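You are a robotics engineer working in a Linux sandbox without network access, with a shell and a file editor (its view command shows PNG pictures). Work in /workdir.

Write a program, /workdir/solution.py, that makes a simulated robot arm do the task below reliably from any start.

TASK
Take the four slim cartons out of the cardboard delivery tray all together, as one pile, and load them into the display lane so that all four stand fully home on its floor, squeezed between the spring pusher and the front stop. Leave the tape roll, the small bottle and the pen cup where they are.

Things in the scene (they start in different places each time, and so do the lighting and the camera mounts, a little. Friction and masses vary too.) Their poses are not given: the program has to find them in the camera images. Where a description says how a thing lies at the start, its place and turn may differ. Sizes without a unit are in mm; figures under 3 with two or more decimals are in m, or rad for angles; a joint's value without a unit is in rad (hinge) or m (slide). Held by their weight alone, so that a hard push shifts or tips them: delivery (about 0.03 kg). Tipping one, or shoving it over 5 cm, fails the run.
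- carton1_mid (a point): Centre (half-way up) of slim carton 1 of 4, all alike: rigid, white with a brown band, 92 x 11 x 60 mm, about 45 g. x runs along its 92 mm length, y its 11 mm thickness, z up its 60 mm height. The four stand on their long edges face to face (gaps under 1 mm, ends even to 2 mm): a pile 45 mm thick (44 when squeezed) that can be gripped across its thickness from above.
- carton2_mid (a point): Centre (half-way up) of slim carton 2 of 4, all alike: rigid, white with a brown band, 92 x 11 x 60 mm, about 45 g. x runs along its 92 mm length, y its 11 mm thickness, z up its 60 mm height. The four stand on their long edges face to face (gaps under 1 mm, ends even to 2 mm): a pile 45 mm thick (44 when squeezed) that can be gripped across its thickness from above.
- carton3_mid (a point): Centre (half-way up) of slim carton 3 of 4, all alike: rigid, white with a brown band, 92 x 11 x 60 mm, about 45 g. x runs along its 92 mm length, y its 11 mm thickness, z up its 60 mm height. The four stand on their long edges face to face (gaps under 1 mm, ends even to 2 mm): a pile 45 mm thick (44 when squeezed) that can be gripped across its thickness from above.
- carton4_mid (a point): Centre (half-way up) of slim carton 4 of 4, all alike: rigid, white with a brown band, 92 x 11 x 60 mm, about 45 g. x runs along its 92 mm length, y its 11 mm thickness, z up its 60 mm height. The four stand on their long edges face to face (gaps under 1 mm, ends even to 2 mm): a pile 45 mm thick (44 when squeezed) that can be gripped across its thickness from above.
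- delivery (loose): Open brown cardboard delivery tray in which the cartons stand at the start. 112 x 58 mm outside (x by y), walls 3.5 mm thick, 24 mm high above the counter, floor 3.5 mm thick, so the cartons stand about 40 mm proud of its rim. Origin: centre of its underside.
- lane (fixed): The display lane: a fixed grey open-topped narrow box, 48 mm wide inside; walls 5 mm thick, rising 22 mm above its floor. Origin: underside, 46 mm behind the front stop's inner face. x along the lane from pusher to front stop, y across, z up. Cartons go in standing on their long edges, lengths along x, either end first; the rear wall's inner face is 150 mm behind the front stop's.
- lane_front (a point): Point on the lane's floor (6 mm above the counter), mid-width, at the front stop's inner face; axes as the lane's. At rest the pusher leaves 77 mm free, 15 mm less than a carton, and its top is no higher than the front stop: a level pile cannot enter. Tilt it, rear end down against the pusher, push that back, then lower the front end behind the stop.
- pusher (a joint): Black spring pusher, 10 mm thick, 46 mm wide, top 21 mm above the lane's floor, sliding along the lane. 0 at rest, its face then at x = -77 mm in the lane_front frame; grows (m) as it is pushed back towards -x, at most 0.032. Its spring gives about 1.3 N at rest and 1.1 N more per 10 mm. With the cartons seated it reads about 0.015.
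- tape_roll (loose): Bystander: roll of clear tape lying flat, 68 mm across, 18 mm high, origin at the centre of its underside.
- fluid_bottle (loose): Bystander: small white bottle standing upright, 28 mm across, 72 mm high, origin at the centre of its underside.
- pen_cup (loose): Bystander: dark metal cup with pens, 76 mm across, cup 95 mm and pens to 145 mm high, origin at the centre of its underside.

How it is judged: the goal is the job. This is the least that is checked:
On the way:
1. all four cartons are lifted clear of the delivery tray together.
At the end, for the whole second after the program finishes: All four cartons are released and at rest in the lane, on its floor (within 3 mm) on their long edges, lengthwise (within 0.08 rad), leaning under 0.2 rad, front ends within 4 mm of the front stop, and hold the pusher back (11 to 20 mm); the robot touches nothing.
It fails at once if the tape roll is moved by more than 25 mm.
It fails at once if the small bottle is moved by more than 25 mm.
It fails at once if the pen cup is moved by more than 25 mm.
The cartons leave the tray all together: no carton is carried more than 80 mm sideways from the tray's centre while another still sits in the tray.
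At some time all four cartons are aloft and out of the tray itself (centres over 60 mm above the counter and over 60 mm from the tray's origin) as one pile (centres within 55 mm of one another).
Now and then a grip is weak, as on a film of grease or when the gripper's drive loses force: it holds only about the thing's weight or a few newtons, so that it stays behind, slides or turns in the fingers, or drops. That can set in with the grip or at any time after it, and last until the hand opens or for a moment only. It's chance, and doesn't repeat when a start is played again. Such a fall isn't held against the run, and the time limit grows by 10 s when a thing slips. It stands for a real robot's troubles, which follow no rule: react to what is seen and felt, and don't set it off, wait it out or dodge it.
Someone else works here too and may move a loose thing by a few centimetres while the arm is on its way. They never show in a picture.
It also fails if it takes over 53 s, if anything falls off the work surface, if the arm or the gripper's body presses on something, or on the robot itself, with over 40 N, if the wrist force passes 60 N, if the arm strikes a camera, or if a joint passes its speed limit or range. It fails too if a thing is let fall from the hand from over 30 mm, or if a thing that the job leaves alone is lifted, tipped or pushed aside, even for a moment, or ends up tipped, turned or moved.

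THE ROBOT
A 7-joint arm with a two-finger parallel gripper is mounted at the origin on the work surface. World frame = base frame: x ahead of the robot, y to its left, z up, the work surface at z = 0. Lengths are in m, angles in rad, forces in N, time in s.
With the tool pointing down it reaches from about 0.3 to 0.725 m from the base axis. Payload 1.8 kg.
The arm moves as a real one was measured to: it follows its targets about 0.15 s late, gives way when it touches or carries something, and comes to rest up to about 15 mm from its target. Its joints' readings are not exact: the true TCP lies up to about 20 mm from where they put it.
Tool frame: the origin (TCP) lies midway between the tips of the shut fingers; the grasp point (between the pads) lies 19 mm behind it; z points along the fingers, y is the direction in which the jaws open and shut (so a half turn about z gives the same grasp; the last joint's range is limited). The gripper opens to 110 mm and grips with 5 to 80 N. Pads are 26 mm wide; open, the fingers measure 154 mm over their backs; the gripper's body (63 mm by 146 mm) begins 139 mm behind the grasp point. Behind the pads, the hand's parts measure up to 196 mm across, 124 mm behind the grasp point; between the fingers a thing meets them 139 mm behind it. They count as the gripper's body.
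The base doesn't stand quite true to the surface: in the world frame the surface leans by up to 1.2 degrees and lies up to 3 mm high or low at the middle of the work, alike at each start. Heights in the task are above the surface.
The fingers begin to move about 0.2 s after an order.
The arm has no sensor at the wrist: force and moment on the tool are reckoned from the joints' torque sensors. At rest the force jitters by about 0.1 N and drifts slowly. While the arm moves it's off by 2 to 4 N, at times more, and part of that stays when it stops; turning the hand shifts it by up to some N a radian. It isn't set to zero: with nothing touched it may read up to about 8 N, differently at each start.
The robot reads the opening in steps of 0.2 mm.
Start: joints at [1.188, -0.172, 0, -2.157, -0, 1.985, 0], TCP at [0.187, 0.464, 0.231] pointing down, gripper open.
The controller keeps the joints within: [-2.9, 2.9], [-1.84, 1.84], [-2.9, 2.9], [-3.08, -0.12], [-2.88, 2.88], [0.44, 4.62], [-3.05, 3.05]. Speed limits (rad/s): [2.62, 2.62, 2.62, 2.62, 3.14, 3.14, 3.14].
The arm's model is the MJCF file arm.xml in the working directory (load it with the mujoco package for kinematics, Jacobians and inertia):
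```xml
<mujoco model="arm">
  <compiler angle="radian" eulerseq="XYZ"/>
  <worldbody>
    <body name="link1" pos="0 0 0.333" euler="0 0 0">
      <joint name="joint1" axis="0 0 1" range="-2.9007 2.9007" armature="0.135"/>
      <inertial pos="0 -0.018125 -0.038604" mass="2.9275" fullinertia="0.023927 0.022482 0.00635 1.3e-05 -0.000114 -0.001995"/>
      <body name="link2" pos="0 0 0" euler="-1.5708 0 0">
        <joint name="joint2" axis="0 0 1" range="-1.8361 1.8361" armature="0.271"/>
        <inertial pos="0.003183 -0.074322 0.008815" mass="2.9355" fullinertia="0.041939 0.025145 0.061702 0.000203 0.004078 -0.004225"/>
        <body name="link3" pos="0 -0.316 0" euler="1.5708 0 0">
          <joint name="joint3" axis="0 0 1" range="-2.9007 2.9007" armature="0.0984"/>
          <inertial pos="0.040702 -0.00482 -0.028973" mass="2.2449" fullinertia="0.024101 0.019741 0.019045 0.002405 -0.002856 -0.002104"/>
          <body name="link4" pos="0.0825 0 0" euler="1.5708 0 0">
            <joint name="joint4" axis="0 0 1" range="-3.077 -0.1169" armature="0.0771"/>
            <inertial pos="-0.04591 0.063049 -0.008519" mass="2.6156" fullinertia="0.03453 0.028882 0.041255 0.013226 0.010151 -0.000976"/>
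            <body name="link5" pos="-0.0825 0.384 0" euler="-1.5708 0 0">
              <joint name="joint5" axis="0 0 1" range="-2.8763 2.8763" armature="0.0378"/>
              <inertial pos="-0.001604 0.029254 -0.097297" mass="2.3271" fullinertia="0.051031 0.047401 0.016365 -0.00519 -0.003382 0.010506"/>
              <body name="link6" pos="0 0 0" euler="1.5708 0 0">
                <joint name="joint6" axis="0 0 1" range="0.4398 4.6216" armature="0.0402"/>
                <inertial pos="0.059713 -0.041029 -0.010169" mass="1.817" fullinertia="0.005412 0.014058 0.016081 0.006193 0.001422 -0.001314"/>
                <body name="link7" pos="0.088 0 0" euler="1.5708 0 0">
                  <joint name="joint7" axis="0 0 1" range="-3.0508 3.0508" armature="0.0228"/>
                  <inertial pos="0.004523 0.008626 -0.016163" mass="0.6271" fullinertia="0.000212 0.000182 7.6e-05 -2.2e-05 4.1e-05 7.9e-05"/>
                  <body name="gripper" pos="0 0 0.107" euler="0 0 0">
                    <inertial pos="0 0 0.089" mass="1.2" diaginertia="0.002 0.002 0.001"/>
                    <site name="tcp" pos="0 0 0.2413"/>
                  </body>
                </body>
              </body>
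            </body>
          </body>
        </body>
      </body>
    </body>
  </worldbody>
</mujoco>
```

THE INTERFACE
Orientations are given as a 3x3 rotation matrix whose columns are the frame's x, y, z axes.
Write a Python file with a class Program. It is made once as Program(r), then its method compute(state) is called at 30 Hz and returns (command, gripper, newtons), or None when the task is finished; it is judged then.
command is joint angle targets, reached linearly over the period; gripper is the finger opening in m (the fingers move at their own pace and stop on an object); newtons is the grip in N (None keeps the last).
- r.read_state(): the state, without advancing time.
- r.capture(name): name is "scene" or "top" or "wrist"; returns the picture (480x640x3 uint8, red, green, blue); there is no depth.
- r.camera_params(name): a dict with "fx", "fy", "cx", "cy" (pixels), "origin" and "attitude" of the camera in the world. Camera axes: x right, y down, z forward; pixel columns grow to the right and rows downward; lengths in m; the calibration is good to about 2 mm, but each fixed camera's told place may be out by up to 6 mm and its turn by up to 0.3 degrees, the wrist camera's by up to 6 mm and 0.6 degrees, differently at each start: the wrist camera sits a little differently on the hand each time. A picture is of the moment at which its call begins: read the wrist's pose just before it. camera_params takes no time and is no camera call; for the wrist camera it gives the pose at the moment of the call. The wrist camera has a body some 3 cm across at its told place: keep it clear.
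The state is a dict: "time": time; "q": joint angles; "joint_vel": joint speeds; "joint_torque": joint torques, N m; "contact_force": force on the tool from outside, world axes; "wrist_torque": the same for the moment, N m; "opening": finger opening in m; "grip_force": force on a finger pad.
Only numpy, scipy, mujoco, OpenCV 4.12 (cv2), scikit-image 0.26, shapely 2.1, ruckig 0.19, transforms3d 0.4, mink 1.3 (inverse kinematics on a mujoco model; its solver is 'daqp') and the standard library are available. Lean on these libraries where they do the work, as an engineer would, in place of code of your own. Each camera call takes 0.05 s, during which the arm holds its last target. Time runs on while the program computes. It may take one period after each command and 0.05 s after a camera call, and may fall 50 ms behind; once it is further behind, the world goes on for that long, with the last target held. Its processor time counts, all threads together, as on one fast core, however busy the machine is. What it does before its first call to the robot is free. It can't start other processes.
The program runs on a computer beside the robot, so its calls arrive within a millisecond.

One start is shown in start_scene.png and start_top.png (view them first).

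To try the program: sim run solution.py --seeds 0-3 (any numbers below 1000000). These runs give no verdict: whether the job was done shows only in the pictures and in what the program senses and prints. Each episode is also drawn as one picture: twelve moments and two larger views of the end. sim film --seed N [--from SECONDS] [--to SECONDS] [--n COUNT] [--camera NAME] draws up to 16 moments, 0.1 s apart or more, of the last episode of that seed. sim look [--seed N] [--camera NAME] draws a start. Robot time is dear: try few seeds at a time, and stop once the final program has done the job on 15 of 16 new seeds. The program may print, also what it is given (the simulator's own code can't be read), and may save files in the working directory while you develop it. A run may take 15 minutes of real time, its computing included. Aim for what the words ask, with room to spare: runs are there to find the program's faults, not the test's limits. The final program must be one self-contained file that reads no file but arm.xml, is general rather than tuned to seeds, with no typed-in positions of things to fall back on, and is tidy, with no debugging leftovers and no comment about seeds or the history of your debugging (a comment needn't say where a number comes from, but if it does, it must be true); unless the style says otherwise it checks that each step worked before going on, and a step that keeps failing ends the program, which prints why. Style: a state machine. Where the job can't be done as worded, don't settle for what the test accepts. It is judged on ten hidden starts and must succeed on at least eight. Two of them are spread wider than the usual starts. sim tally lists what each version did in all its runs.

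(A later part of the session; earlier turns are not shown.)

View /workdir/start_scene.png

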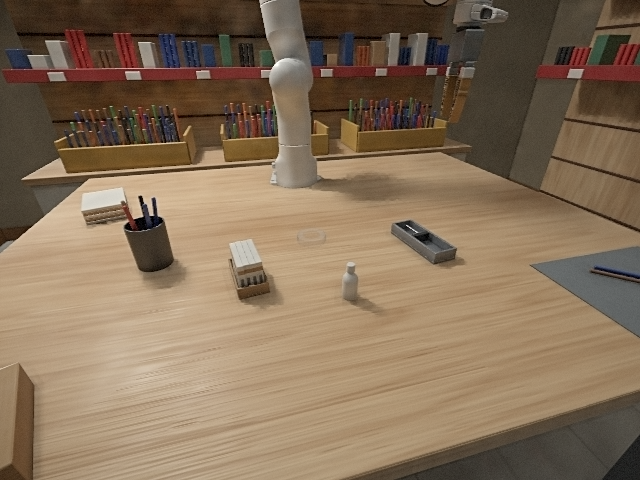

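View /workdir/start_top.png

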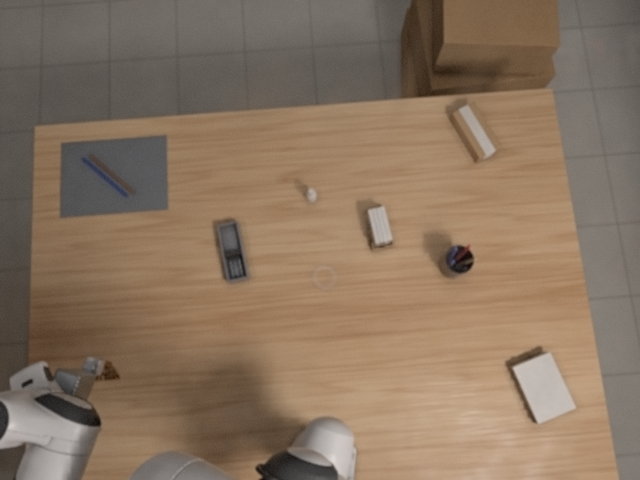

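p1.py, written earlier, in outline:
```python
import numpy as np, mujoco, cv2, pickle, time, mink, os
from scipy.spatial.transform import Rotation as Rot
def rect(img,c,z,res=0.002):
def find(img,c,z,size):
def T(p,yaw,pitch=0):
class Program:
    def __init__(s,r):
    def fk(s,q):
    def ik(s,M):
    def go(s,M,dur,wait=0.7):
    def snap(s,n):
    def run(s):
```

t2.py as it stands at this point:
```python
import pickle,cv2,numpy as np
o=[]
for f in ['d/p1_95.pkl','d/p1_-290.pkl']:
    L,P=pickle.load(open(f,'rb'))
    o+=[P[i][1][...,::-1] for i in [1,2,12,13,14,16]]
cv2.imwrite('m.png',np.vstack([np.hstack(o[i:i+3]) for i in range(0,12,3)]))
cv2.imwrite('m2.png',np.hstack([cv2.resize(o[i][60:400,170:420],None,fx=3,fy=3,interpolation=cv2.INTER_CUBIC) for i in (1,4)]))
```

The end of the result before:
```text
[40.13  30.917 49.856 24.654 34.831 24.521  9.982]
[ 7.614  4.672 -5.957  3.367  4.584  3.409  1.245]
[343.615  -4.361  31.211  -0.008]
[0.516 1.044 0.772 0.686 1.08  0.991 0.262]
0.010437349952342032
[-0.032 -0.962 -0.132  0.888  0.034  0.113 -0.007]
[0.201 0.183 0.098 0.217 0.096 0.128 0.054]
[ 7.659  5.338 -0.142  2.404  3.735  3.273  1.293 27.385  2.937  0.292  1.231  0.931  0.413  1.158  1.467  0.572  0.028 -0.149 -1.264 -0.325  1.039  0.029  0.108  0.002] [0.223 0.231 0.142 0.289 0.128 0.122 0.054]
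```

```bash
cd /workdir; cat > t4.py <<'E'
import pickle,glob,cv2,numpy as np
o=[]
for f in sorted(glob.glob('d/start*.pkl'))[:10]:
    im=pickle.load(open(f,'rb'))['wrist'][0]; c=im[235:345,130:450]
    f=c.astype(float)+4; s=(f[...,0]-f[...,2])/(f[...,0]+f[...,2]); s=np.clip(s*450,0,255).astype(np.uint8)
    o.append(cv2.resize(np.hstack([c[...,::-1],np.dstack([s]*3)]),None,fx=1.5,fy=1.5,interpolation=cv2.INTER_CUBIC))
cv2.imwrite('m.png',np.vstack([np.hstack(o[i:i+2]) for i in range(0,10,2)]))
E
python t4.py
```

View /workdir/m.png

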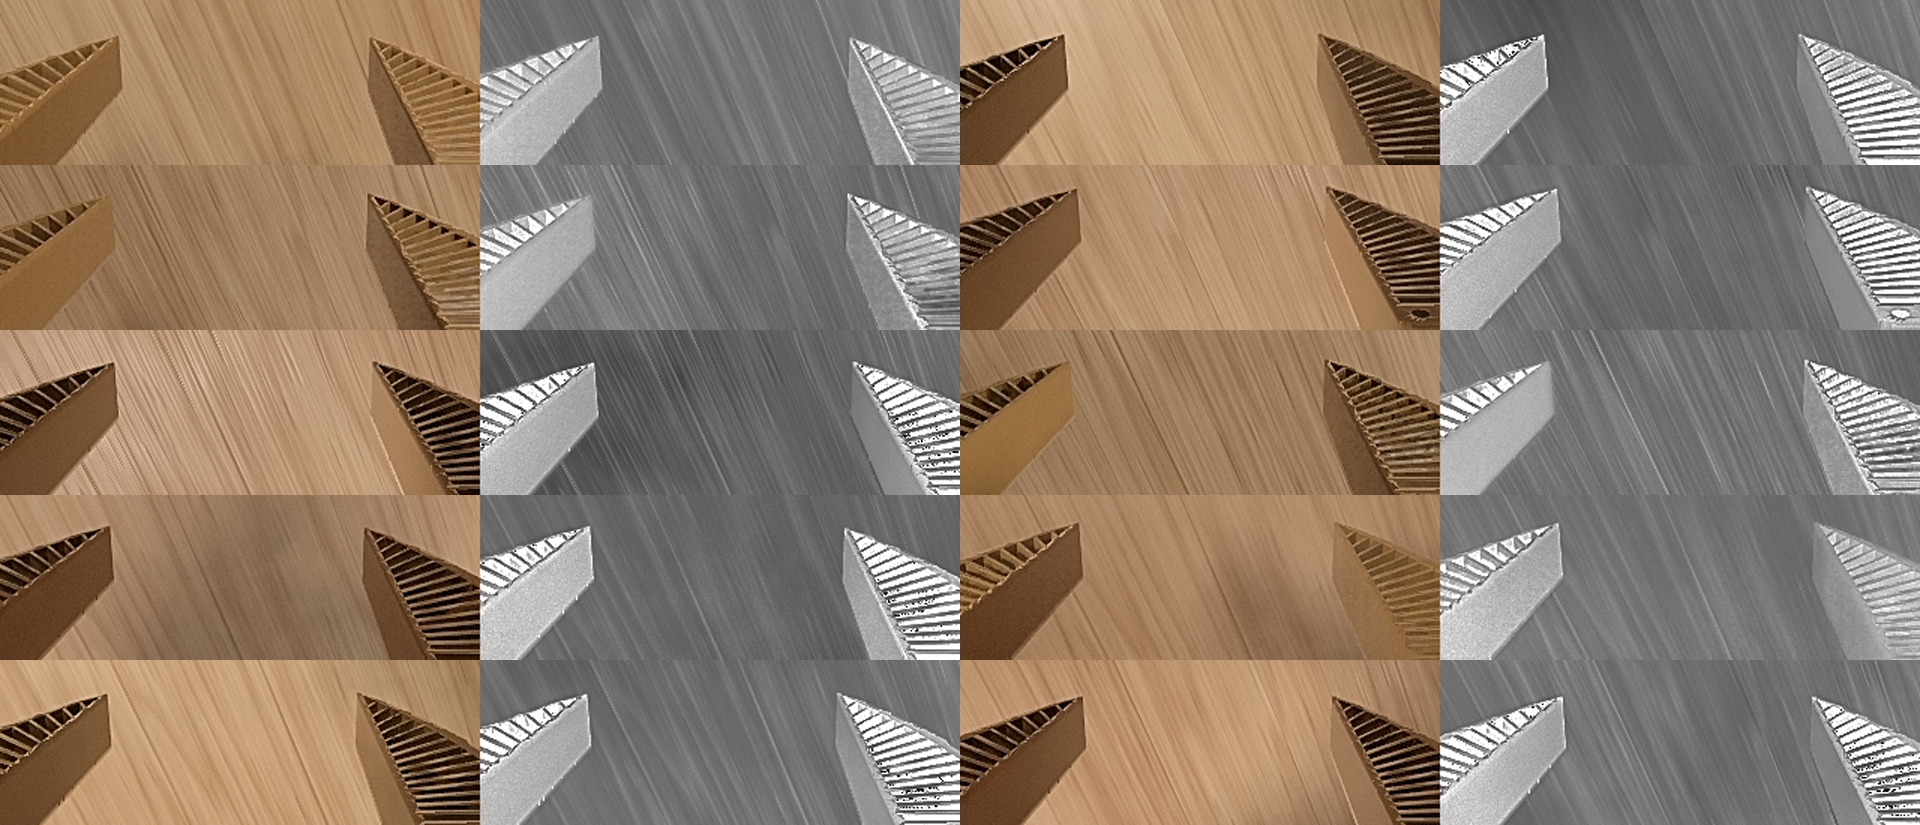

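```bash
cd /workdir; cat > surro.py <<'E'
import pickle,numpy as np,mujoco
from scipy.optimize import least_squares
np.set_printoptions(precision=3,suppress=True,linewidth=170)
Kq=np.array([40,30,50,25,35,25,10.]);DT=1/300
class Sur:
    def __init__(s,x,q):
        s.m=m=mujoco.MjModel.from_xml_path('arm.xml');m.opt.timestep=DT;m.opt.gravity[:]=0;m.opt.integrator=3
        m.dof_frictionloss[:]=np.abs(x[:7]);m.dof_damping[:]=np.abs(x[7:14]);m.dof_solimp[:,:2]=.999;m.dof_solref[:,0]=2*DT
        s.Kx=np.repeat(x[14:16],3);s.Dx=np.repeat(x[16:18],3);s.b=np.array([0,x[18],0,x[19],0,x[20],0]);s.tf=abs(x[21])+DT
        s.d=mujoco.MjData(m);s.d.qpos[:]=q;s.c=q.copy();s.f=q.copy();s.J=np.zeros((6,7));mujoco.mj_forward(m,s.d);s.ext=np.zeros(6)
    def step(s,c,n=10,hold=0):
        m,d,J=s.m,s.d,s.J
        for i in range(1,n+hold+1):
            s.f+=(s.c+(c-s.c)*min(max(i-hold,0)/n,1)-s.f)*DT/s.tf
            mujoco.mj_jacSite(m,d,J[:3],J[3:],0);e=s.f-d.qpos
            d.qfrc_applied[:]=Kq*e+J.T@(s.Kx*(J@e)-s.Dx*(J@d.qvel)+s.ext)-s.b
            mujoco.mj_step(m,d)
        s.c=c.copy()
def run(x):
    out=[]
    for t,q,c in DATA:
        S=Sur(x,q[0]);r=[]
        for i in range(len(t)-1):
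            S.step(c[i],10,0); h=int(round((t[i+1]-t[i])/DT))-10
            if h>0:S.step(c[i],h)
            r.append(S.d.qpos-q[i+1])
        out.append(np.array(r))
    return np.vstack(out)*1e3
if __name__=='__main__':
    DATA=[]
    for f in ['d/p1_95.pkl','d/p1_-290.pkl']:
        L,P=pickle.load(open(f,'rb'));DATA.append((np.array([l[0]['time'] for l in L]),np.array([l[0]['q'] for l in L]),np.array([l[1] for l in L])))
    x0=np.r_[.5,1,.8,.7,1,1,.26,6,6,5,4,4,3,1.2,400,10,37,1,-1,.9,.1,.01]
    print(run(x0).std(0))
    from multiprocessing import Pool
    f=lambda y:run(y*x0).ravel()
    def g(y): return run(y*x0).ravel()
    with Pool(4) as p:
        def jac(y):
            R=p.map(g,[y]+[y+.02*e for e in np.eye(len(y))]);return np.array([(r-R[0])/.02 for r in R[1:]]).T
        s=least_squares(f,np.ones(len(x0)),jac,max_nfev=25)
    x=s.x*x0;print(x,run(x).std(0));np.save('sur.npy',x)
E
time OMP_NUM_THREADS=1 python surro.py
```

```text
[ 8.728  2.768  6.87   4.161  4.981  7.107 10.453]
[  0.795   0.781   0.487   0.618   1.095   1.191   0.347   4.938   7.35   -6.168   2.534   2.97    2.67    1.068 502.38   17.482  35.417   2.677  -1.159   1.093   0.211
   0.053] [1.642 2.379 4.848 3.317 5.269 2.46  3.876]

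real	0m36.362s
user	2m0.885s
sys	0m0.310s
```

```bash
cd /workdir; cat > tune.py <<'E'
from surro import *
import p1, sys
from scipy.spatial.transform import Rotation as Rot
x=np.load('sur.npy')
class R:
    def read_state(s): return {'q':np.array([0,0,0,-2.1,0,2.1,0.])}
P=p1.Program(R())
def path(p0,yaw):
    W=[(p0+[0,.2,.08],yaw,0,0,0),(p0+[0,0,.03],yaw,-.3,1.5,1),(p0+[.003,.002,.03],yaw+.01,-.3,.3,.8),(p0,yaw,-.3,.8,.2),(p0-[.025,0,0],yaw,-.3,.8,.2),(p0-[.025,0,.02],yaw,0,1.2,.8)]
    Q=[]
    for p,y,pt,d,w in W:
        b=P.ik(p1.T(p,y,pt))
        if d:
            n=int(d*30);u=np.arange(1,n+1)/n;Q+=list(P.q+np.outer(10*u**3-15*u**4+6*u**5,b-P.q))+[b]*int(w*30)
        P.q=b
    return np.array(Q)
PATHS=[path(np.array([.55,.1,.06]),.3),path(np.array([.4,-.3,.06]),-.2)]
F=np.array([.7,.8,.55,.6,1.05,1.15,.33]);D0=np.array([5,7,6,2.5,3,2.7,1.1])
def sim(g,Q,xx,verbose=False):
    ff,kp,ki,e0,kd,lead,look=g
    S=Sur(xx,Q[0]);I=np.zeros(7);V=np.gradient(Q,axis=0)*30;E=[];J=np.zeros((6,7));vel=[]
    for i in range(len(Q)):
        q=S.d.qpos.copy();v=S.d.qvel.copy();mujoco.mj_jacSite(S.m,S.d,J[:3],J[3:],0)
        k=min(i+2,len(Q)-1);e=Q[i]-q
        K=np.diag(Kq)+J.T@np.diag([480]*3+[16]*3)@J;D=np.diag(D0)+J.T@np.diag([36]*3+[2.4]*3)@J
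        s=np.tanh((e+look*(V[i]-v))/e0);I=np.clip(I+ki*F*s/30,-2.5,2.5)
        tau=F*(ff*np.tanh(V[k]/.01)+kp*s)+I+lead*D@V[k]
        S.step(Q[k]+np.linalg.solve(K,tau)+kd*e);E.append(J@e);vel.append(J@v)
    E=np.array(E)*1e3
    if verbose: print(np.c_[np.arange(len(E))/30,E][::5])
    return np.sqrt((E[60:]**2).mean(0))
rng=np.random.default_rng(0);XS=[x]+[x*np.exp(rng.normal(size=len(x))*.2) for _ in range(3)]
def cost(g):
    r=np.array([sim(np.abs(g),PATHS[i%2],xx) for i,xx in enumerate(XS)]).mean(0);return np.linalg.norm(r*[1,1,1,.1,.1,.1])
if __name__=='__main__':
    from scipy.optimize import differential_evolution as de
    s=de(cost,[(0,1),(0,1),(0,6),(.001,.01),(0,1.5),(.5,1.2),(0,.2)],workers=4,updating='deferred',maxiter=25,popsize=8,polish=False,seed=0)
    print(s.x,s.fun);print(sim(s.x,PATHS[0],x,True))
E
time OMP_NUM_THREADS=1 python tune.py
```

```text
[0.7315 0.8369 4.5605 0.0021 1.3408 1.1264 0.1473] 0.8208710493084324
[[ 0.      0.      0.      0.      0.      0.      0.    ]
 [ 0.1667  0.8324 -1.7322  1.6182  1.3035 -0.4369 -3.2593]
 [ 0.3333  0.7855 -1.3441  0.892  -0.0724 -1.6287 -2.4296]
 [ 0.5     0.1049 -0.5378 -0.0251 -0.8278 -1.0638 -0.8218]
 [ 0.6667  0.7686  0.6675  1.3809  1.0579 -2.2173  0.0595]
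 [ 0.8333 -0.8056  1.9679 -0.3594  0.0858  0.8296  3.2752]
 [ 1.      1.0981  1.3091  1.421   0.269  -0.6562  1.5952]
 [ 1.1667 -0.0645  1.3338 -0.0873 -1.1553  1.8874  3.1876]
 [ 1.3333  0.9389  0.4897  0.7195 -1.32   -1.1385  1.0661]
 [ 1.5     0.2055  0.2168  0.5855 -1.4053 -1.5742  1.2758]
 [ 1.6667  0.2353  0.0954  0.5911 -0.4171 -1.4407  0.1806]
 [ 1.8333  0.2339  0.1038  0.5864 -0.0503 -1.3953  0.1514]
 [ 2.      0.2416 -0.0376  0.3788 -0.015  -0.9237 -0.1971]
 [ 2.1667  0.2192 -0.055   0.3609  0.0554 -0.7822 -0.1897]
 [ 2.3333  0.2288 -0.1     0.2801  0.0491 -0.6445 -0.2471]
 [ 2.5     0.2562 -0.155   0.2606  0.0383 -0.5725 -0.2563]
 [ 2.6667  1.7022  0.1109 -0.3068  0.8588  1.1107  1.7491]
 [ 2.8333 -0.1658 -0.2958  0.2039  0.9474  1.4513 -0.3599]
 [ 3.      0.2676 -0.2665  0.511   0.5863  0.1586 -0.0524]
 [ 3.1667  0.4275 -0.269   0.4692  0.2805 -0.3215 -0.2331]
 [ 3.3333  0.4131 -0.3025  0.3733  0.2257 -0.502  -0.4292]
 [ 3.5     0.361  -0.3215  0.3171  0.1677 -0.4539 -0.5496]
 [ 3.6667  0.3078 -0.2397 -0.178  -0.0912 -0.5014 -0.4649]
 [ 3.8333  0.0236 -0.1973 -2.7289 -1.1347 -0.8778 -0.3661]
 [ 4.      0.9279  0.5753  0.8911 -1.0041 -5.6379  1.3052]
 [ 4.1667  0.6013  0.2796  1.4776 -0.8881 -3.6278  1.5213]
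 [ 4.3333  0.3086  0.3944  0.0582 -0.477  -1.1513  0.9857]
 [ 4.5     0.3194  0.3993  0.1217 -0.4519 -1.2159  0.9844]
 [ 4.6667 -0.3198  0.2454 -0.022  -0.5109 -0.2911  0.7986]
 [ 4.8333  0.1099  0.0125  1.3461  0.124  -2.2881  0.3336]
 [ 5.      0.0985 -0.0241 -0.3125 -0.4981  0.7601  1.1586]
 [ 5.1667  0.581   0.2513  0.3903 -0.0113 -0.5224  0.7859]
 [ 5.3333  0.0386  0.1414  0.0376 -0.0402  1.052   0.2143]
 [ 5.5     0.0551  0.1413  0.0574 -0.0299  0.9443  0.204 ]
 [ 5.6667  0.2103  0.0896 -0.055   0.4006  0.0433 -0.054 ]
 [ 5.8333 -0.0118  0.1181 -0.1399  0.9474  0.9528 -0.4078]
 [ 6.     -0.2825  0.1642 -0.0756  0.3592  1.1936  0.1239]
 [ 6.1667 -0.8939  0.1025 -0.1622 -0.0963  1.4519 -0.0892]
 [ 6.3333 -0.8693 -0.0292  0.1837 -0.657   1.0904 -0.1884]
 [ 6.5    -0.883  -0.076  -0.0586 -0.0224  1.689   0.0655]
 [ 6.6667 -0.6585 -0.0944  0.2053 -0.2671  1.0763 -0.0977]
 [ 6.8333  0.3171  0.2774  0.2648  0.9179 -0.9445  0.0542]
 [ 7.      0.2542  0.2627  0.1495  0.8738 -0.7306  0.0512]
 [ 7.1667  0.2357  0.2033  0.0988  0.6418 -0.6745  0.301 ]
 [ 7.3333  0.1775  0.1395  0.0811  0.403  -0.5187  0.2684]
 [ 7.5     0.1153  0.0952  0.0634  0.2441 -0.3465  0.1636]]
[0.4531 0.2545 0.5916 0.6787 1.2783 0.6437]

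real	1m18.557s
user	4m33.454s
sys	0m0.497s
```

```bash
cd /workdir; cat > a_head.py <<'E'
"""Load a pile of four cartons from a delivery tray into a spring-loaded display lane.

The top camera finds the pile and the lane roughly. The wrist camera, calibrated on the
fingertips, then measures both by fitting their known edges, so the pile is placed relative
to the lane as seen in one picture and the errors of the joint readings drop out.

Frames are 4x4 matrices. The pile's frame is at the centre of its top face, the lane's on
its floor at the front stop's inner face; both have x along the length and z up.
"""
from collections import deque, namedtuple

import cv2
import mink
import mujoco
import numpy as np
import ruckig
from scipy.spatial.transform import Rotation
from shapely.geometry import LineString, Point

cv2.setNumThreads(1)

PERIOD = 1 / 30

LENGTH, THICKNESS, HEIGHT = 0.092, 0.011, 0.060    # one carton
PILE_WIDTH = 4 * THICKNESS
TRAY_FLOOR = 0.0035
LANE_FLOOR, LANE_RIM = 0.006, 0.022                # floor above the counter, rim above the floor
LANE_FRONT, LANE_REAR, LANE_HALF = 0.005, -0.155, 0.029    # outer faces
PUSHER_FACE = -0.077
PAD_HALF = 0.013


def frame(position=(0, 0, 0), yaw=0.0, pitch=0.0, roll=0.0):
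    T = np.eye(4)
    T[:3, :3] = Rotation.from_euler("ZYX", [yaw, pitch, roll]).as_matrix()
    T[:3, 3] = position
    return T


def coordinates(T):
    """x, y, z, yaw, pitch, roll of a frame."""
    return np.r_[T[:3, 3], Rotation.from_matrix(T[:3, :3]).as_euler("ZYX")]


def transform(T, points):
    return np.asarray(points) @ T[:3, :3].T + T[:3, 3]


def box(xs, ys, zs):
    return np.array([(x, y, z) for x in xs for y in ys for z in zs])


inv = np.linalg.inv
FLIP = frame(roll=np.pi)    # between the tool's frame (z down) and an upright one

E
cat > b_vis.py <<'E'

# ---------------------------------------------------------------------------- vision

Blob = namedtuple("Blob", "pose size fill brightness")
Edge = namedtuple("Edge", "start end outward carton", defaults=[None])
Fit = namedtuple("Fit", "pose support offsets")


def saturation(rgb):
    """High on wood, cardboard and the fingers, low on white and grey, whatever the shade."""
    red, blue = rgb[..., 0] + 8.0, rgb[..., 2] + 8.0
    return ((red - blue) / (red + blue)).astype(np.float32)


def greyness(rgb):
    return rgb[..., 2] - rgb[..., 0].astype(np.float32)


def whiteness(rgb):
    return rgb[..., 2] - np.float32(0.4) * rgb[..., 0]


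class View:
    """One picture and the pose of the camera that took it."""

    def __init__(self, rgb, params, pose=None):
        self.rgb = rgb
        self.K = np.array([[params["fx"], 0, params["cx"]], [0, params["fy"], params["cy"]], [0, 0, 1]])
        self.pose = pose
        if pose is None:
            self.pose = frame(params["origin"])
            self.pose[:3, :3] = params["attitude"]
        self.hidden = np.zeros(rgb.shape[:2], np.uint8)

    def project(self, T, points):
        p = transform(inv(self.pose) @ T, points) @ self.K.T
        return p[:, :2] / p[:, 2:]

    def hide(self, T, points, margin=3):
        """Mark what lies behind the convex hull of the points as not to be used."""
        hull = cv2.convexHull(np.round(self.project(T, points)).astype(np.int32))
        cv2.fillConvexPoly(self.hidden, hull, 1)
        cv2.polylines(self.hidden, [hull], True, 1, 2 * margin)

    def plan(self, T, half_size, step):
        """The picture as a map of the xy plane of T, columns along x and rows along y."""
        to_plane = np.array([[step, 0, -half_size[0]], [0, step, -half_size[1]], [0, 0, 0], [0, 0, 1]])
        warp = self.K @ (inv(self.pose) @ T @ to_plane)[:3]
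        size = tuple(int(2 * h / step) + 1 for h in half_size)
        return cv2.warpPerspective(self.rgb, warp, size, flags=cv2.INTER_LINEAR | cv2.WARP_INVERSE_MAP,
                                   borderMode=cv2.BORDER_REPLICATE)

    def blobs(self, centre, half_size, step):
        """White or grey patches on the level plane through centre, as rectangles."""
        plan = self.plan(frame(centre), (half_size, half_size), step)
        tint = saturation(cv2.GaussianBlur(plan, (0, 0), 1.0))
        mask = (tint < 0.62 * np.median(tint)).astype(np.uint8)
        mask = cv2.morphologyEx(mask, cv2.MORPH_OPEN, np.ones((3, 3), np.uint8))
        level = np.median(plan[::4, ::4, 2])
        found = []
        for contour in cv2.findContours(mask, cv2.RETR_EXTERNAL, cv2.CHAIN_APPROX_SIMPLE)[0]:
            middle, (a, b), angle = cv2.minAreaRect(contour)
            if min(a, b) * step < 0.012:
                continue
            yaw = np.radians(angle if a > b else angle + 90)
            position = np.add(centre, np.r_[np.multiply(middle, step) - half_size, 0])
            core = cv2.getRectSubPix(plan, (5, 5), middle)[..., 2]
            found.append(Blob(frame(position, (yaw + np.pi / 2) % np.pi - np.pi / 2),
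                              (np.array([max(a, b), min(a, b)]) + 1) * step,
                              cv2.contourArea(contour) / (a * b), core.mean() / level))
        return found

    def fit(self, channel, edges, guess, spread, reach, offsets=np.zeros(4)):
        """Refine a pose so that the edges lie where the channel falls most steeply outwards.

        spread is the guess's uncertainty (3 lengths, 3 angles, own axes) and reach the search
        distance in pixels. Each carton may also shift lengthwise by itself (offsets).
        support holds, for each edge, the share of it that was found, NaN if it is hidden.
        """
        image = cv2.GaussianBlur(channel(self.rgb), (0, 0), 0.7)
        points, along, outward, shift, owner = [], [], [], [], []
        for i, edge in enumerate(edges):
            run = np.subtract(edge.end, edge.start)
            n = max(int(np.linalg.norm(run) / 0.0015), 4)
            points.append(edge.start + np.outer((np.arange(n) + 0.5) / n, run))
            along += [run / np.linalg.norm(run)] * n
            outward += [edge.outward] * n
            shift += [np.arange(4) == edge.carton] * n
            owner += [i] * n
        base, shift, owner = np.vstack(points), np.array(shift, float), np.array(owner)
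        along, outward = np.array(along), np.array(outward, float)
        prior = np.diag(np.r_[spread, [0.002] * 4] ** -2.0)
        prior[6:, 6:] += 1e9    # the offsets sum to zero
        x = np.r_[np.zeros(6), offsets]

        def place(x):
            return (guess @ frame(x[:3], x[5], x[4], x[3]),
                    base + np.outer(shift @ x[6:], [1, 0, 0]))

        for window in (reach, max(reach // 2, 3), 3, 2):
            pose, points = place(x)
            pixels = self.project(pose, points)
            tangent = self.project(pose, points + 1e-3 * along) - pixels
            tangent /= np.linalg.norm(tangent, axis=1, keepdims=True)
            normal = tangent[:, ::-1] * [1, -1]
            normal *= np.sign(np.sum(normal * (self.project(pose, points + 1e-3 * outward) - pixels),
                                     axis=1, keepdims=True))
            gap, strength = self._steepest(image, pixels, normal, tangent, window)
            column, row = np.round(pixels).astype(int).T
            seen = (column > 3) & (column < image.shape[1] - 4) & (row > 3) & (row < image.shape[0] - 4)
            seen[seen] = self.hidden[row[seen], column[seen]] == 0
            trust = seen * np.clip(strength / 6 - 0.3, 0, 1)
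            jacobian = np.array([np.sum(normal * (self.project(*place(x + 1e-5 * e)) - pixels), axis=1)
                                 for e in np.eye(10)]).T / 1e-5
            step, miss = np.zeros(10), gap
            for scale in (window, window / 2, window / 4, window / 4):
                weighted = jacobian.T * (trust / (1 + (miss / scale) ** 2) ** 2)
                step = np.linalg.solve(weighted @ jacobian + prior, weighted @ gap - prior @ x)
                miss = gap - jacobian @ step
            x += step
        found = (trust > 0.3) & (np.abs(miss) < 1.0)
        support = np.array([found[mine].mean() if mine.sum() >= 3 else np.nan
                            for mine in (seen & (owner == i) for i in range(len(edges)))])
        self.dbg = getattr(self, 'dbg', []) + [(pixels, gap, normal, seen, found, miss, owner)]  #DEV
        return Fit(place(x)[0], support, x[6:])

    @staticmethod
    def _steepest(image, pixels, normal, tangent, window):
        """Sub-pixel distance along each normal to the steepest fall, and its steepness."""
        across = np.arange(-window - 2, window + 3)
        grid = pixels[:, None] + across[:, None] * normal[:, None]
        profile = sum(cv2.remap(image, (grid + t * tangent[:, None]).astype(np.float32), None, cv2.INTER_LINEAR)
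                      for t in (-1, 0, 1)) / 3
        fall = (profile[:, :-2] - profile[:, 2:]) / 2
        best = 1 + np.argmax(fall[:, 1:-1], axis=1)
        before, peak, after = (fall[np.arange(len(best)), best + k] for k in (-1, 0, 1))
        fraction = (before - after) / (2 * np.minimum(before - 2 * peak + after, -1e-6))
        return best - window - 1 + np.clip(fraction, -0.5, 0.5), peak * (peak >= np.maximum(before, after))


def pile_edges(width):
    """The top face: its two sides, then each carton's front and rear end."""
    x, y = LENGTH / 2, width / 2
    edges = [Edge((-x + 0.003, s * y, 0), (x - 0.003, s * y, 0), (0, s, 0)) for s in (1, -1)]
    for i, middle in enumerate((np.arange(4) - 1.5) * width / 4):
        edges += [Edge((s * x, middle - 0.004, 0), (s * x, middle + 0.004, 0), (s, 0, 0), i) for s in (1, -1)]
    return edges


def lane_edges(eye):
    """The lane's outline seen from eye: left, right, front, rear. A wall whose outer face
    shows is bounded by its foot, any other by its rim."""
    def height(shows):
        return -LANE_FLOOR if shows else LANE_RIM

    edges = []
    for s in (1, -1):
        z = height(s * eye[1] > LANE_HALF)
        edges.append(Edge((LANE_REAR + 0.004, s * LANE_HALF, z), (LANE_FRONT - 0.004, s * LANE_HALF, z), (0, s, 0)))
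    for s, x in ((1, LANE_FRONT), (-1, LANE_REAR)):
        z = height(s * eye[0] > s * x)
        edges.append(Edge((x, 0.003 - LANE_HALF, z), (x, LANE_HALF - 0.003, z), (s, 0, 0)))
    return edges


def finger_edges(opening):
    """Each finger's outline near its tip in the tool frame: tip, rear of the pad, back."""
    edges = []
    for s in (1, -1):
        y = s * opening / 2
        edges += [Edge((0.007, y, 0), (-0.011, y, 0), (0, -s, 0)),
                  Edge((-PAD_HALF, y, -0.002), (-PAD_HALF, y, -0.030), (-1, 0, 0)),
                  Edge((PAD_HALF, y + s * 0.002, -0.002), (PAD_HALF, y + s * 0.012, -0.020), (1, 0, 0))]
    return edges

E
cat > dv.py <<'E'
import cv2,numpy as np
def draw(v,roi=(170,60,420,400),k=3):
    x0,y0,x1,y1=roi
    im=cv2.resize(v.rgb[y0:y1,x0:x1,::-1].copy(),None,fx=k,fy=k,interpolation=cv2.INTER_CUBIC)
    for pix,gap,n,seen,found,miss,own in getattr(v,'dbg',[]):
        for p,s,f in zip(pix,seen,found):
            c=((p-[x0,y0]+.5)*k-.5); cv2.circle(im,tuple(np.round(c).astype(int).tolist()),1,(0,255,0) if f else (0,0,255) if s else (255,0,0),-1)
    return im
def res(v):
    pix,gap,n,seen,found,miss,own=v.dbg[-1]
    return np.array([np.median(miss[(own==i)&seen]) if ((own==i)&seen).any() else np.nan for i in range(own.max()+1)])
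def sheet(ims,cols,name='m.png'):
    ims=list(ims)
    while len(ims)%cols: ims.append(ims[0]*0)
    cv2.imwrite(name,np.vstack([np.hstack(ims[i:i+cols]) for i in range(0,len(ims),cols)]))
E
cat > t5.py <<'E'
exec(open('a_head.py').read()+open('b_vis.py').read())
import pickle,glob,time
from dv import *
np.set_printoptions(precision=2,suppress=True,linewidth=170)
o=[]
M=np.eye(4);M[:3,3]=[0.0727,0.0223,-0.2209];M[:3,:3]=Rotation.from_matrix([[0,-0.9769,-0.2139],[1,0,0],[0,-0.2139,0.9769]]).as_matrix()
for f in sorted(glob.glob('d/start*.pkl')):
    D=pickle.load(open(f,'rb'))
    v=View(*D['wrist'],M)
    t=time.time();F=v.fit(lambda r:200*saturation(r),finger_edges(.11058),np.eye(4),[.005]*3+[.006]*3,12)
    print(coordinates(F.pose)*1e3,F.support,res(v),time.time()-t)
    o.append(draw(v,(140,235,440,345),3))
    v=View(*D['top'])
    for b in v.blobs((.3,0,.04),.55,.0025): print('      ',coordinates(b.pose)[[0,1,3]],b.size*1e3,round(b.fill,2),round(b.brightness,2))
sheet(o,2)
E
python t5.py
```

View /workdir/m.png

```text
[-2.76  1.16  0.95  2.9   0.08 -0.24] [0.91 1.   0.62 1.   0.   1.  ] [ 0.43 -0.08 -0.9   0.02 -1.91 -0.01] 0.009388923645019531
       [0.27 0.54 0.  ] [45.  22.5] 0.77 0.92
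       [0.11 0.54 0.  ] [100.  30.] 0.6 1.13
       [ 0.76  0.46 -1.57] [190.  187.5] 1.0 1.15
       [ 0.61  0.17 -0.52] [103.62  56.7 ] 0.9 1.68
       [ 0.63 -0.02  0.  ] [32.5 25. ] 0.83 1.44
       [-0.07  0.18 -1.57] [567.5 357.5] 0.8 1.43
       [ 0.43 -0.29 -0.3 ] [162.76  65.06] 0.91 0.61
       [ 0.55 -0.45 -0.42] [72.05 60.88] 0.62 0.48
       [ 0.81 -0.51  0.39] [108.44  37.47] 0.85 1.48
       [ 0.12 -0.53  0.  ] [152.5  45. ] 0.56 1.16
[-1.16 -4.47 -0.62 -0.41  0.02 -0.07] [0.82 0.   1.   1.   0.   0.92] [-0.01 -1.41  0.02  0.01 -1.26 -0.17] 0.007954597473144531
       [0.75 0.46 0.  ] [200.  182.5] 0.98 1.05
       [0.54 0.09 0.31] [164.43  62.43] 0.91 0.58
       [0.69 0.04 0.  ] [37.5 25. ] 0.8 1.41
       [-0.08  0.21 -1.57] [590.  342.5] 0.79 1.1
       [ 0.63 -0.13  0.  ] [105.   52.5] 0.94 1.48
       [ 0.51 -0.45 -1.57] [70. 50.] 0.76 0.27
       [ 0.8 -0.5  0.4] [124.29  35.65] 0.86 1.51
       [ 0.11 -0.52  0.  ] [160.  55.] 0.65 1.53
[ 1.28 -0.48 -2.52 -2.93  0.36  1.4 ] [1.   0.5  1.   0.82 0.   0.77] [ 0.07 -1.    0.   -0.06 -2.28 -0.28] 0.007362842559814453
       [0.26 0.54 0.  ] [45.  22.5] 0.89 0.9
       [0.11 0.54 0.  ] [120.   27.5] 0.51 1.06
       [ 0.76  0.45 -1.57] [197.5 192.5] 0.99 1.27
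       [0.37 0.25 0.05] [163.72  63.99] 0.92 0.83
       [0.64 0.02 0.  ] [22.5 17.5] 0.89 1.38
       [-0.08  0.23 -1.57] [650.  347.5] 0.77 1.74
       [ 0.49 -0.15  0.  ] [102.5  57.5] 0.91 1.58
       [ 0.53 -0.49 -0.08] [65.01 56.38] 0.69 0.35
       [ 0.8  -0.52  0.42] [116.22  39.56] 0.83 1.48
       [ 0.12 -0.53  0.  ] [135.   37.5] 0.58 1.17
[ 3.8   0.55  1.9   7.29 -0.34 -2.54] [0.   1.   0.77 1.   1.   0.  ] [ 1.01 -0.18 -0.29  0.11 -0.23 -2.32] 0.0070934295654296875
       [ 0.18  0.52 -1.57] [52.5 45. ] 0.85 1.17
       [-0.07  0.51  0.  ] [365.  80.] 0.73 1.02
       [0.7  0.49 0.15] [222.66 163.53] 0.87 1.2
       [0.3  0.26 0.  ] [160.   62.5] 0.97 0.88
       [0.55 0.05 0.  ] [32.5 27.5] 0.79 1.55
       [-0.07  0.11 -1.57] [565. 355.] 0.71 1.11
       [ 0.61 -0.14 -0.52] [107.03  53.63] 0.9 1.59
       [ 0.84 -0.48 -1.57] [35.  22.5] 0.74 1.42
       [ 0.56 -0.46  0.66] [74.64 59.51] 0.56 0.49
[ 1.32  2.39 -7.17  2.34 -0.07  0.04] [0.   1.   0.62 1.   0.   1.  ] [ 2.16 -0.09 -0.7  -0.01 -1.64  0.  ] 0.008552312850952148
       [0.25 0.54 0.  ] [37.5 17.5] 0.86 1.04
       [0.09 0.54 0.  ] [65.  17.5] 0.61 1.58
       [0.75 0.45 0.  ] [197.5 195. ] 0.99 0.84
       [ 0.54  0.26 -0.08] [102.21  51.2 ] 0.9 1.33
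       [-0.11  0.33 -1.57] [307.5 277.5] 0.86 1.25
       [ 0.62 -0.01  0.  ] [30. 20.] 0.84 1.06
       [-0.08  0.01  0.  ] [337.5 225. ] 0.79 0.72
       [ 0.4  -0.15 -0.08] [161.12  59.39] 0.92 0.6
       [ 0.54 -0.48  0.74] [55.98 36.81] 0.56 0.39
       [ 0.8  -0.51  0.4 ] [116.03  33.76] 0.85 1.38
       [ 0.12 -0.53  0.  ] [125.   37.5] 0.55 1.34
[ 1.35 -1.82 -1.29  5.09 -0.14 -2.31] [1.   0.17 1.   1.   1.   0.  ] [-0.17 -1.02 -0.11  0.2  -0.13 -2.57] 0.007915496826171875
       [0.12 0.54 0.  ] [75.  17.5] 0.63 0.95
       [0.27 0.54 0.  ] [40. 20.] 0.79 1.07
       [0.75 0.45 0.  ] [197.5 195. ] 0.99 1.23
       [ 0.49  0.22 -0.2 ] [164.3  63.3] 0.92 0.84
       [ 0.66 -0.01  0.  ] [32.5 22.5] 0.83 1.42
       [-0.07  0.22 -1.57] [652.5 355. ] 0.78 1.97
       [ 0.6  -0.09  0.1 ] [105.98  55.98] 0.9 1.8
       [ 0.42 -0.45  1.49] [63.09 61.75] 0.72 0.43
       [ 0.8  -0.51  0.4 ] [117.39  39.92] 0.86 1.73
       [ 0.12 -0.53  0.  ] [142.5  42.5] 0.56 1.2
[ 0.13 -1.75 -1.02  1.91 -0.3   0.6 ] [1.   1.   0.31 1.   0.06 0.85] [ 0.19 -0.23 -1.31 -0.01 -1.91 -0.02] 0.007930517196655273
       [0.26 0.54 0.  ] [42.5 22.5] 0.71 0.73
       [0.1  0.54 0.  ] [87.5 25. ] 0.52 0.74
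       [ 0.76  0.45 -1.57] [195. 190.] 1.0 0.96
       [-0.11  0.31  0.  ] [290.  277.5] 0.89 1.15
       [0.56 0.17 0.07] [104.56  56.11] 0.9 1.44
       [ 0.64 -0.02  0.79] [32.55 29.02] 0.76 1.42
       [-0.09  0.01 -0.14] [359.88 201.63] 0.8 0.68
       [ 0.45 -0.16  0.2 ] [165.28  63.3 ] 0.93 0.53
       [ 0.45 -0.48 -1.19] [79.1  52.64] 0.62 0.21
       [ 0.8  -0.52  0.39] [119.58  36.9 ] 0.82 1.49
       [ 0.12 -0.53  0.  ] [135.  40.] 0.55 1.41
[ 2.39  2.33 -1.27  5.16 -0.33 -1.86] [0.73 0.94 1.   1.   1.   0.  ] [ 0.01 -0.25 -0.21  0.09 -0.3  -1.9 ] 0.00840306282043457
       [0.27 0.54 0.  ] [35.  17.5] 0.76 0.94
       [0.12 0.54 0.  ] [85. 25.] 0.52 1.2
       [ 0.15  0.51 -1.39] [46.55 23.97] 0.47 1.6
       [ 0.18  0.5  -1.57] [47.5 32.5] 0.66 1.67
       [ 0.05  0.51 -1.51] [67.98 31.42] 0.59 1.59
       [ 0.76  0.46 -1.57] [192.5 185. ] 0.99 1.25
       [0.47 0.24 0.19] [163.29  63.32] 0.92 0.91
       [ 0.58 -0.03  0.  ] [30. 25.] 0.83 1.54
       [-0.07  0.2  -1.57] [590. 355.] 0.8 1.29
       [ 0.7  -0.14  0.4 ] [104.26  61.59] 0.9 1.72
       [ 0.51 -0.45 -0.9 ] [73.97 48.27] 0.7 0.41
       [ 0.81 -0.51  0.39] [109.36  37.42] 0.85 1.64
       [ 0.12 -0.53  0.  ] [152.5  45. ] 0.58 1.08
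[-1.59 -3.95  1.63  1.9   0.05 -0.37] [0.27 1.   0.92 1.   0.06 0.85] [ 1.07 -0.17 -0.17  0.1  -1.36 -0.54] 0.007924795150756836
       [0.26 0.54 0.  ] [37.5 15. ] 0.79 0.95
       [0.1  0.54 0.  ] [62.5 17.5] 0.6 1.07
       [ 0.76  0.45 -1.57] [195.  192.5] 0.98 1.11
       [0.54 0.14 0.38] [101.38  52.64] 0.89 1.32
       [0.67 0.01 0.  ] [37.5 25. ] 0.84 1.52
       [-0.08  0.23 -1.57] [642.5 340. ] 0.75 1.46
       [ 0.53 -0.17 -0.24] [162.57  60.1 ] 0.9 0.59
       [ 0.46 -0.45 -1.  ] [70.18 49.67] 0.66 0.31
       [ 0.8  -0.51  0.39] [119.6   36.27] 0.86 1.48
       [ 0.11 -0.53  0.  ] [150.  45.] 0.58 1.3
[-3.17  2.27  2.76  2.02  0.06 -0.75] [0.   0.94 0.85 1.   0.   0.77] [ 0.2  -0.89 -0.32  0.06 -1.9  -0.05] 0.007908821105957031
       [0.11 0.54 0.  ] [65. 15.] 0.65 0.76
       [0.26 0.54 0.  ] [40.  22.5] 0.75 1.08
       [0.75 0.45 0.  ] [202.5 192.5] 0.99 0.84
       [ 0.59  0.27 -0.51] [101.1   60.22] 0.9 1.41
       [0.58 0.01 0.  ] [32.5 25. ] 0.79 1.47
       [-0.08  0.23 -1.57] [647.5 335. ] 0.76 1.43
       [ 0.35 -0.26 -0.33] [163.21  63.22] 0.92 0.62
       [ 0.51 -0.47 -0.97] [86.45 48.47] 0.68 0.59
       [ 0.8  -0.51  0.4 ] [126.55  35.8 ] 0.85 1.45
       [ 0.11 -0.53  0.  ] [137.5  40. ] 0.55 1.45
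[ 3.12 -0.99 -4.24  0.78  0.11  1.11] [1.   1.   0.85 1.   0.   1.  ] [ 0.23 -0.72 -0.42 -0.04 -2.46  0.  ] 0.007757902145385742
       [0.27 0.54 0.  ] [45.  22.5] 0.74 1.59
       [0.11 0.54 0.  ] [102.5  25. ] 0.62 1.66
       [0.76 0.46 0.  ] [190. 190.] 1.0 1.05
       [ 0.5   0.18 -0.23] [163.71  66.43] 0.92 0.8
       [0.64 0.01 0.  ] [32.5 25. ] 0.85 1.57
       [-0.08  0.19 -1.57] [567.5 350. ] 0.78 1.78
       [ 0.58 -0.12 -0.15] [104.19  55.34] 0.9 1.82
       [ 0.4  -0.49 -1.39] [80.99 52.81] 0.69 0.58
       [ 0.8  -0.51  0.39] [119.58  37.86] 0.85 1.87
       [ 0.11 -0.53  0.  ] [160.   47.5] 0.6 1.55
```

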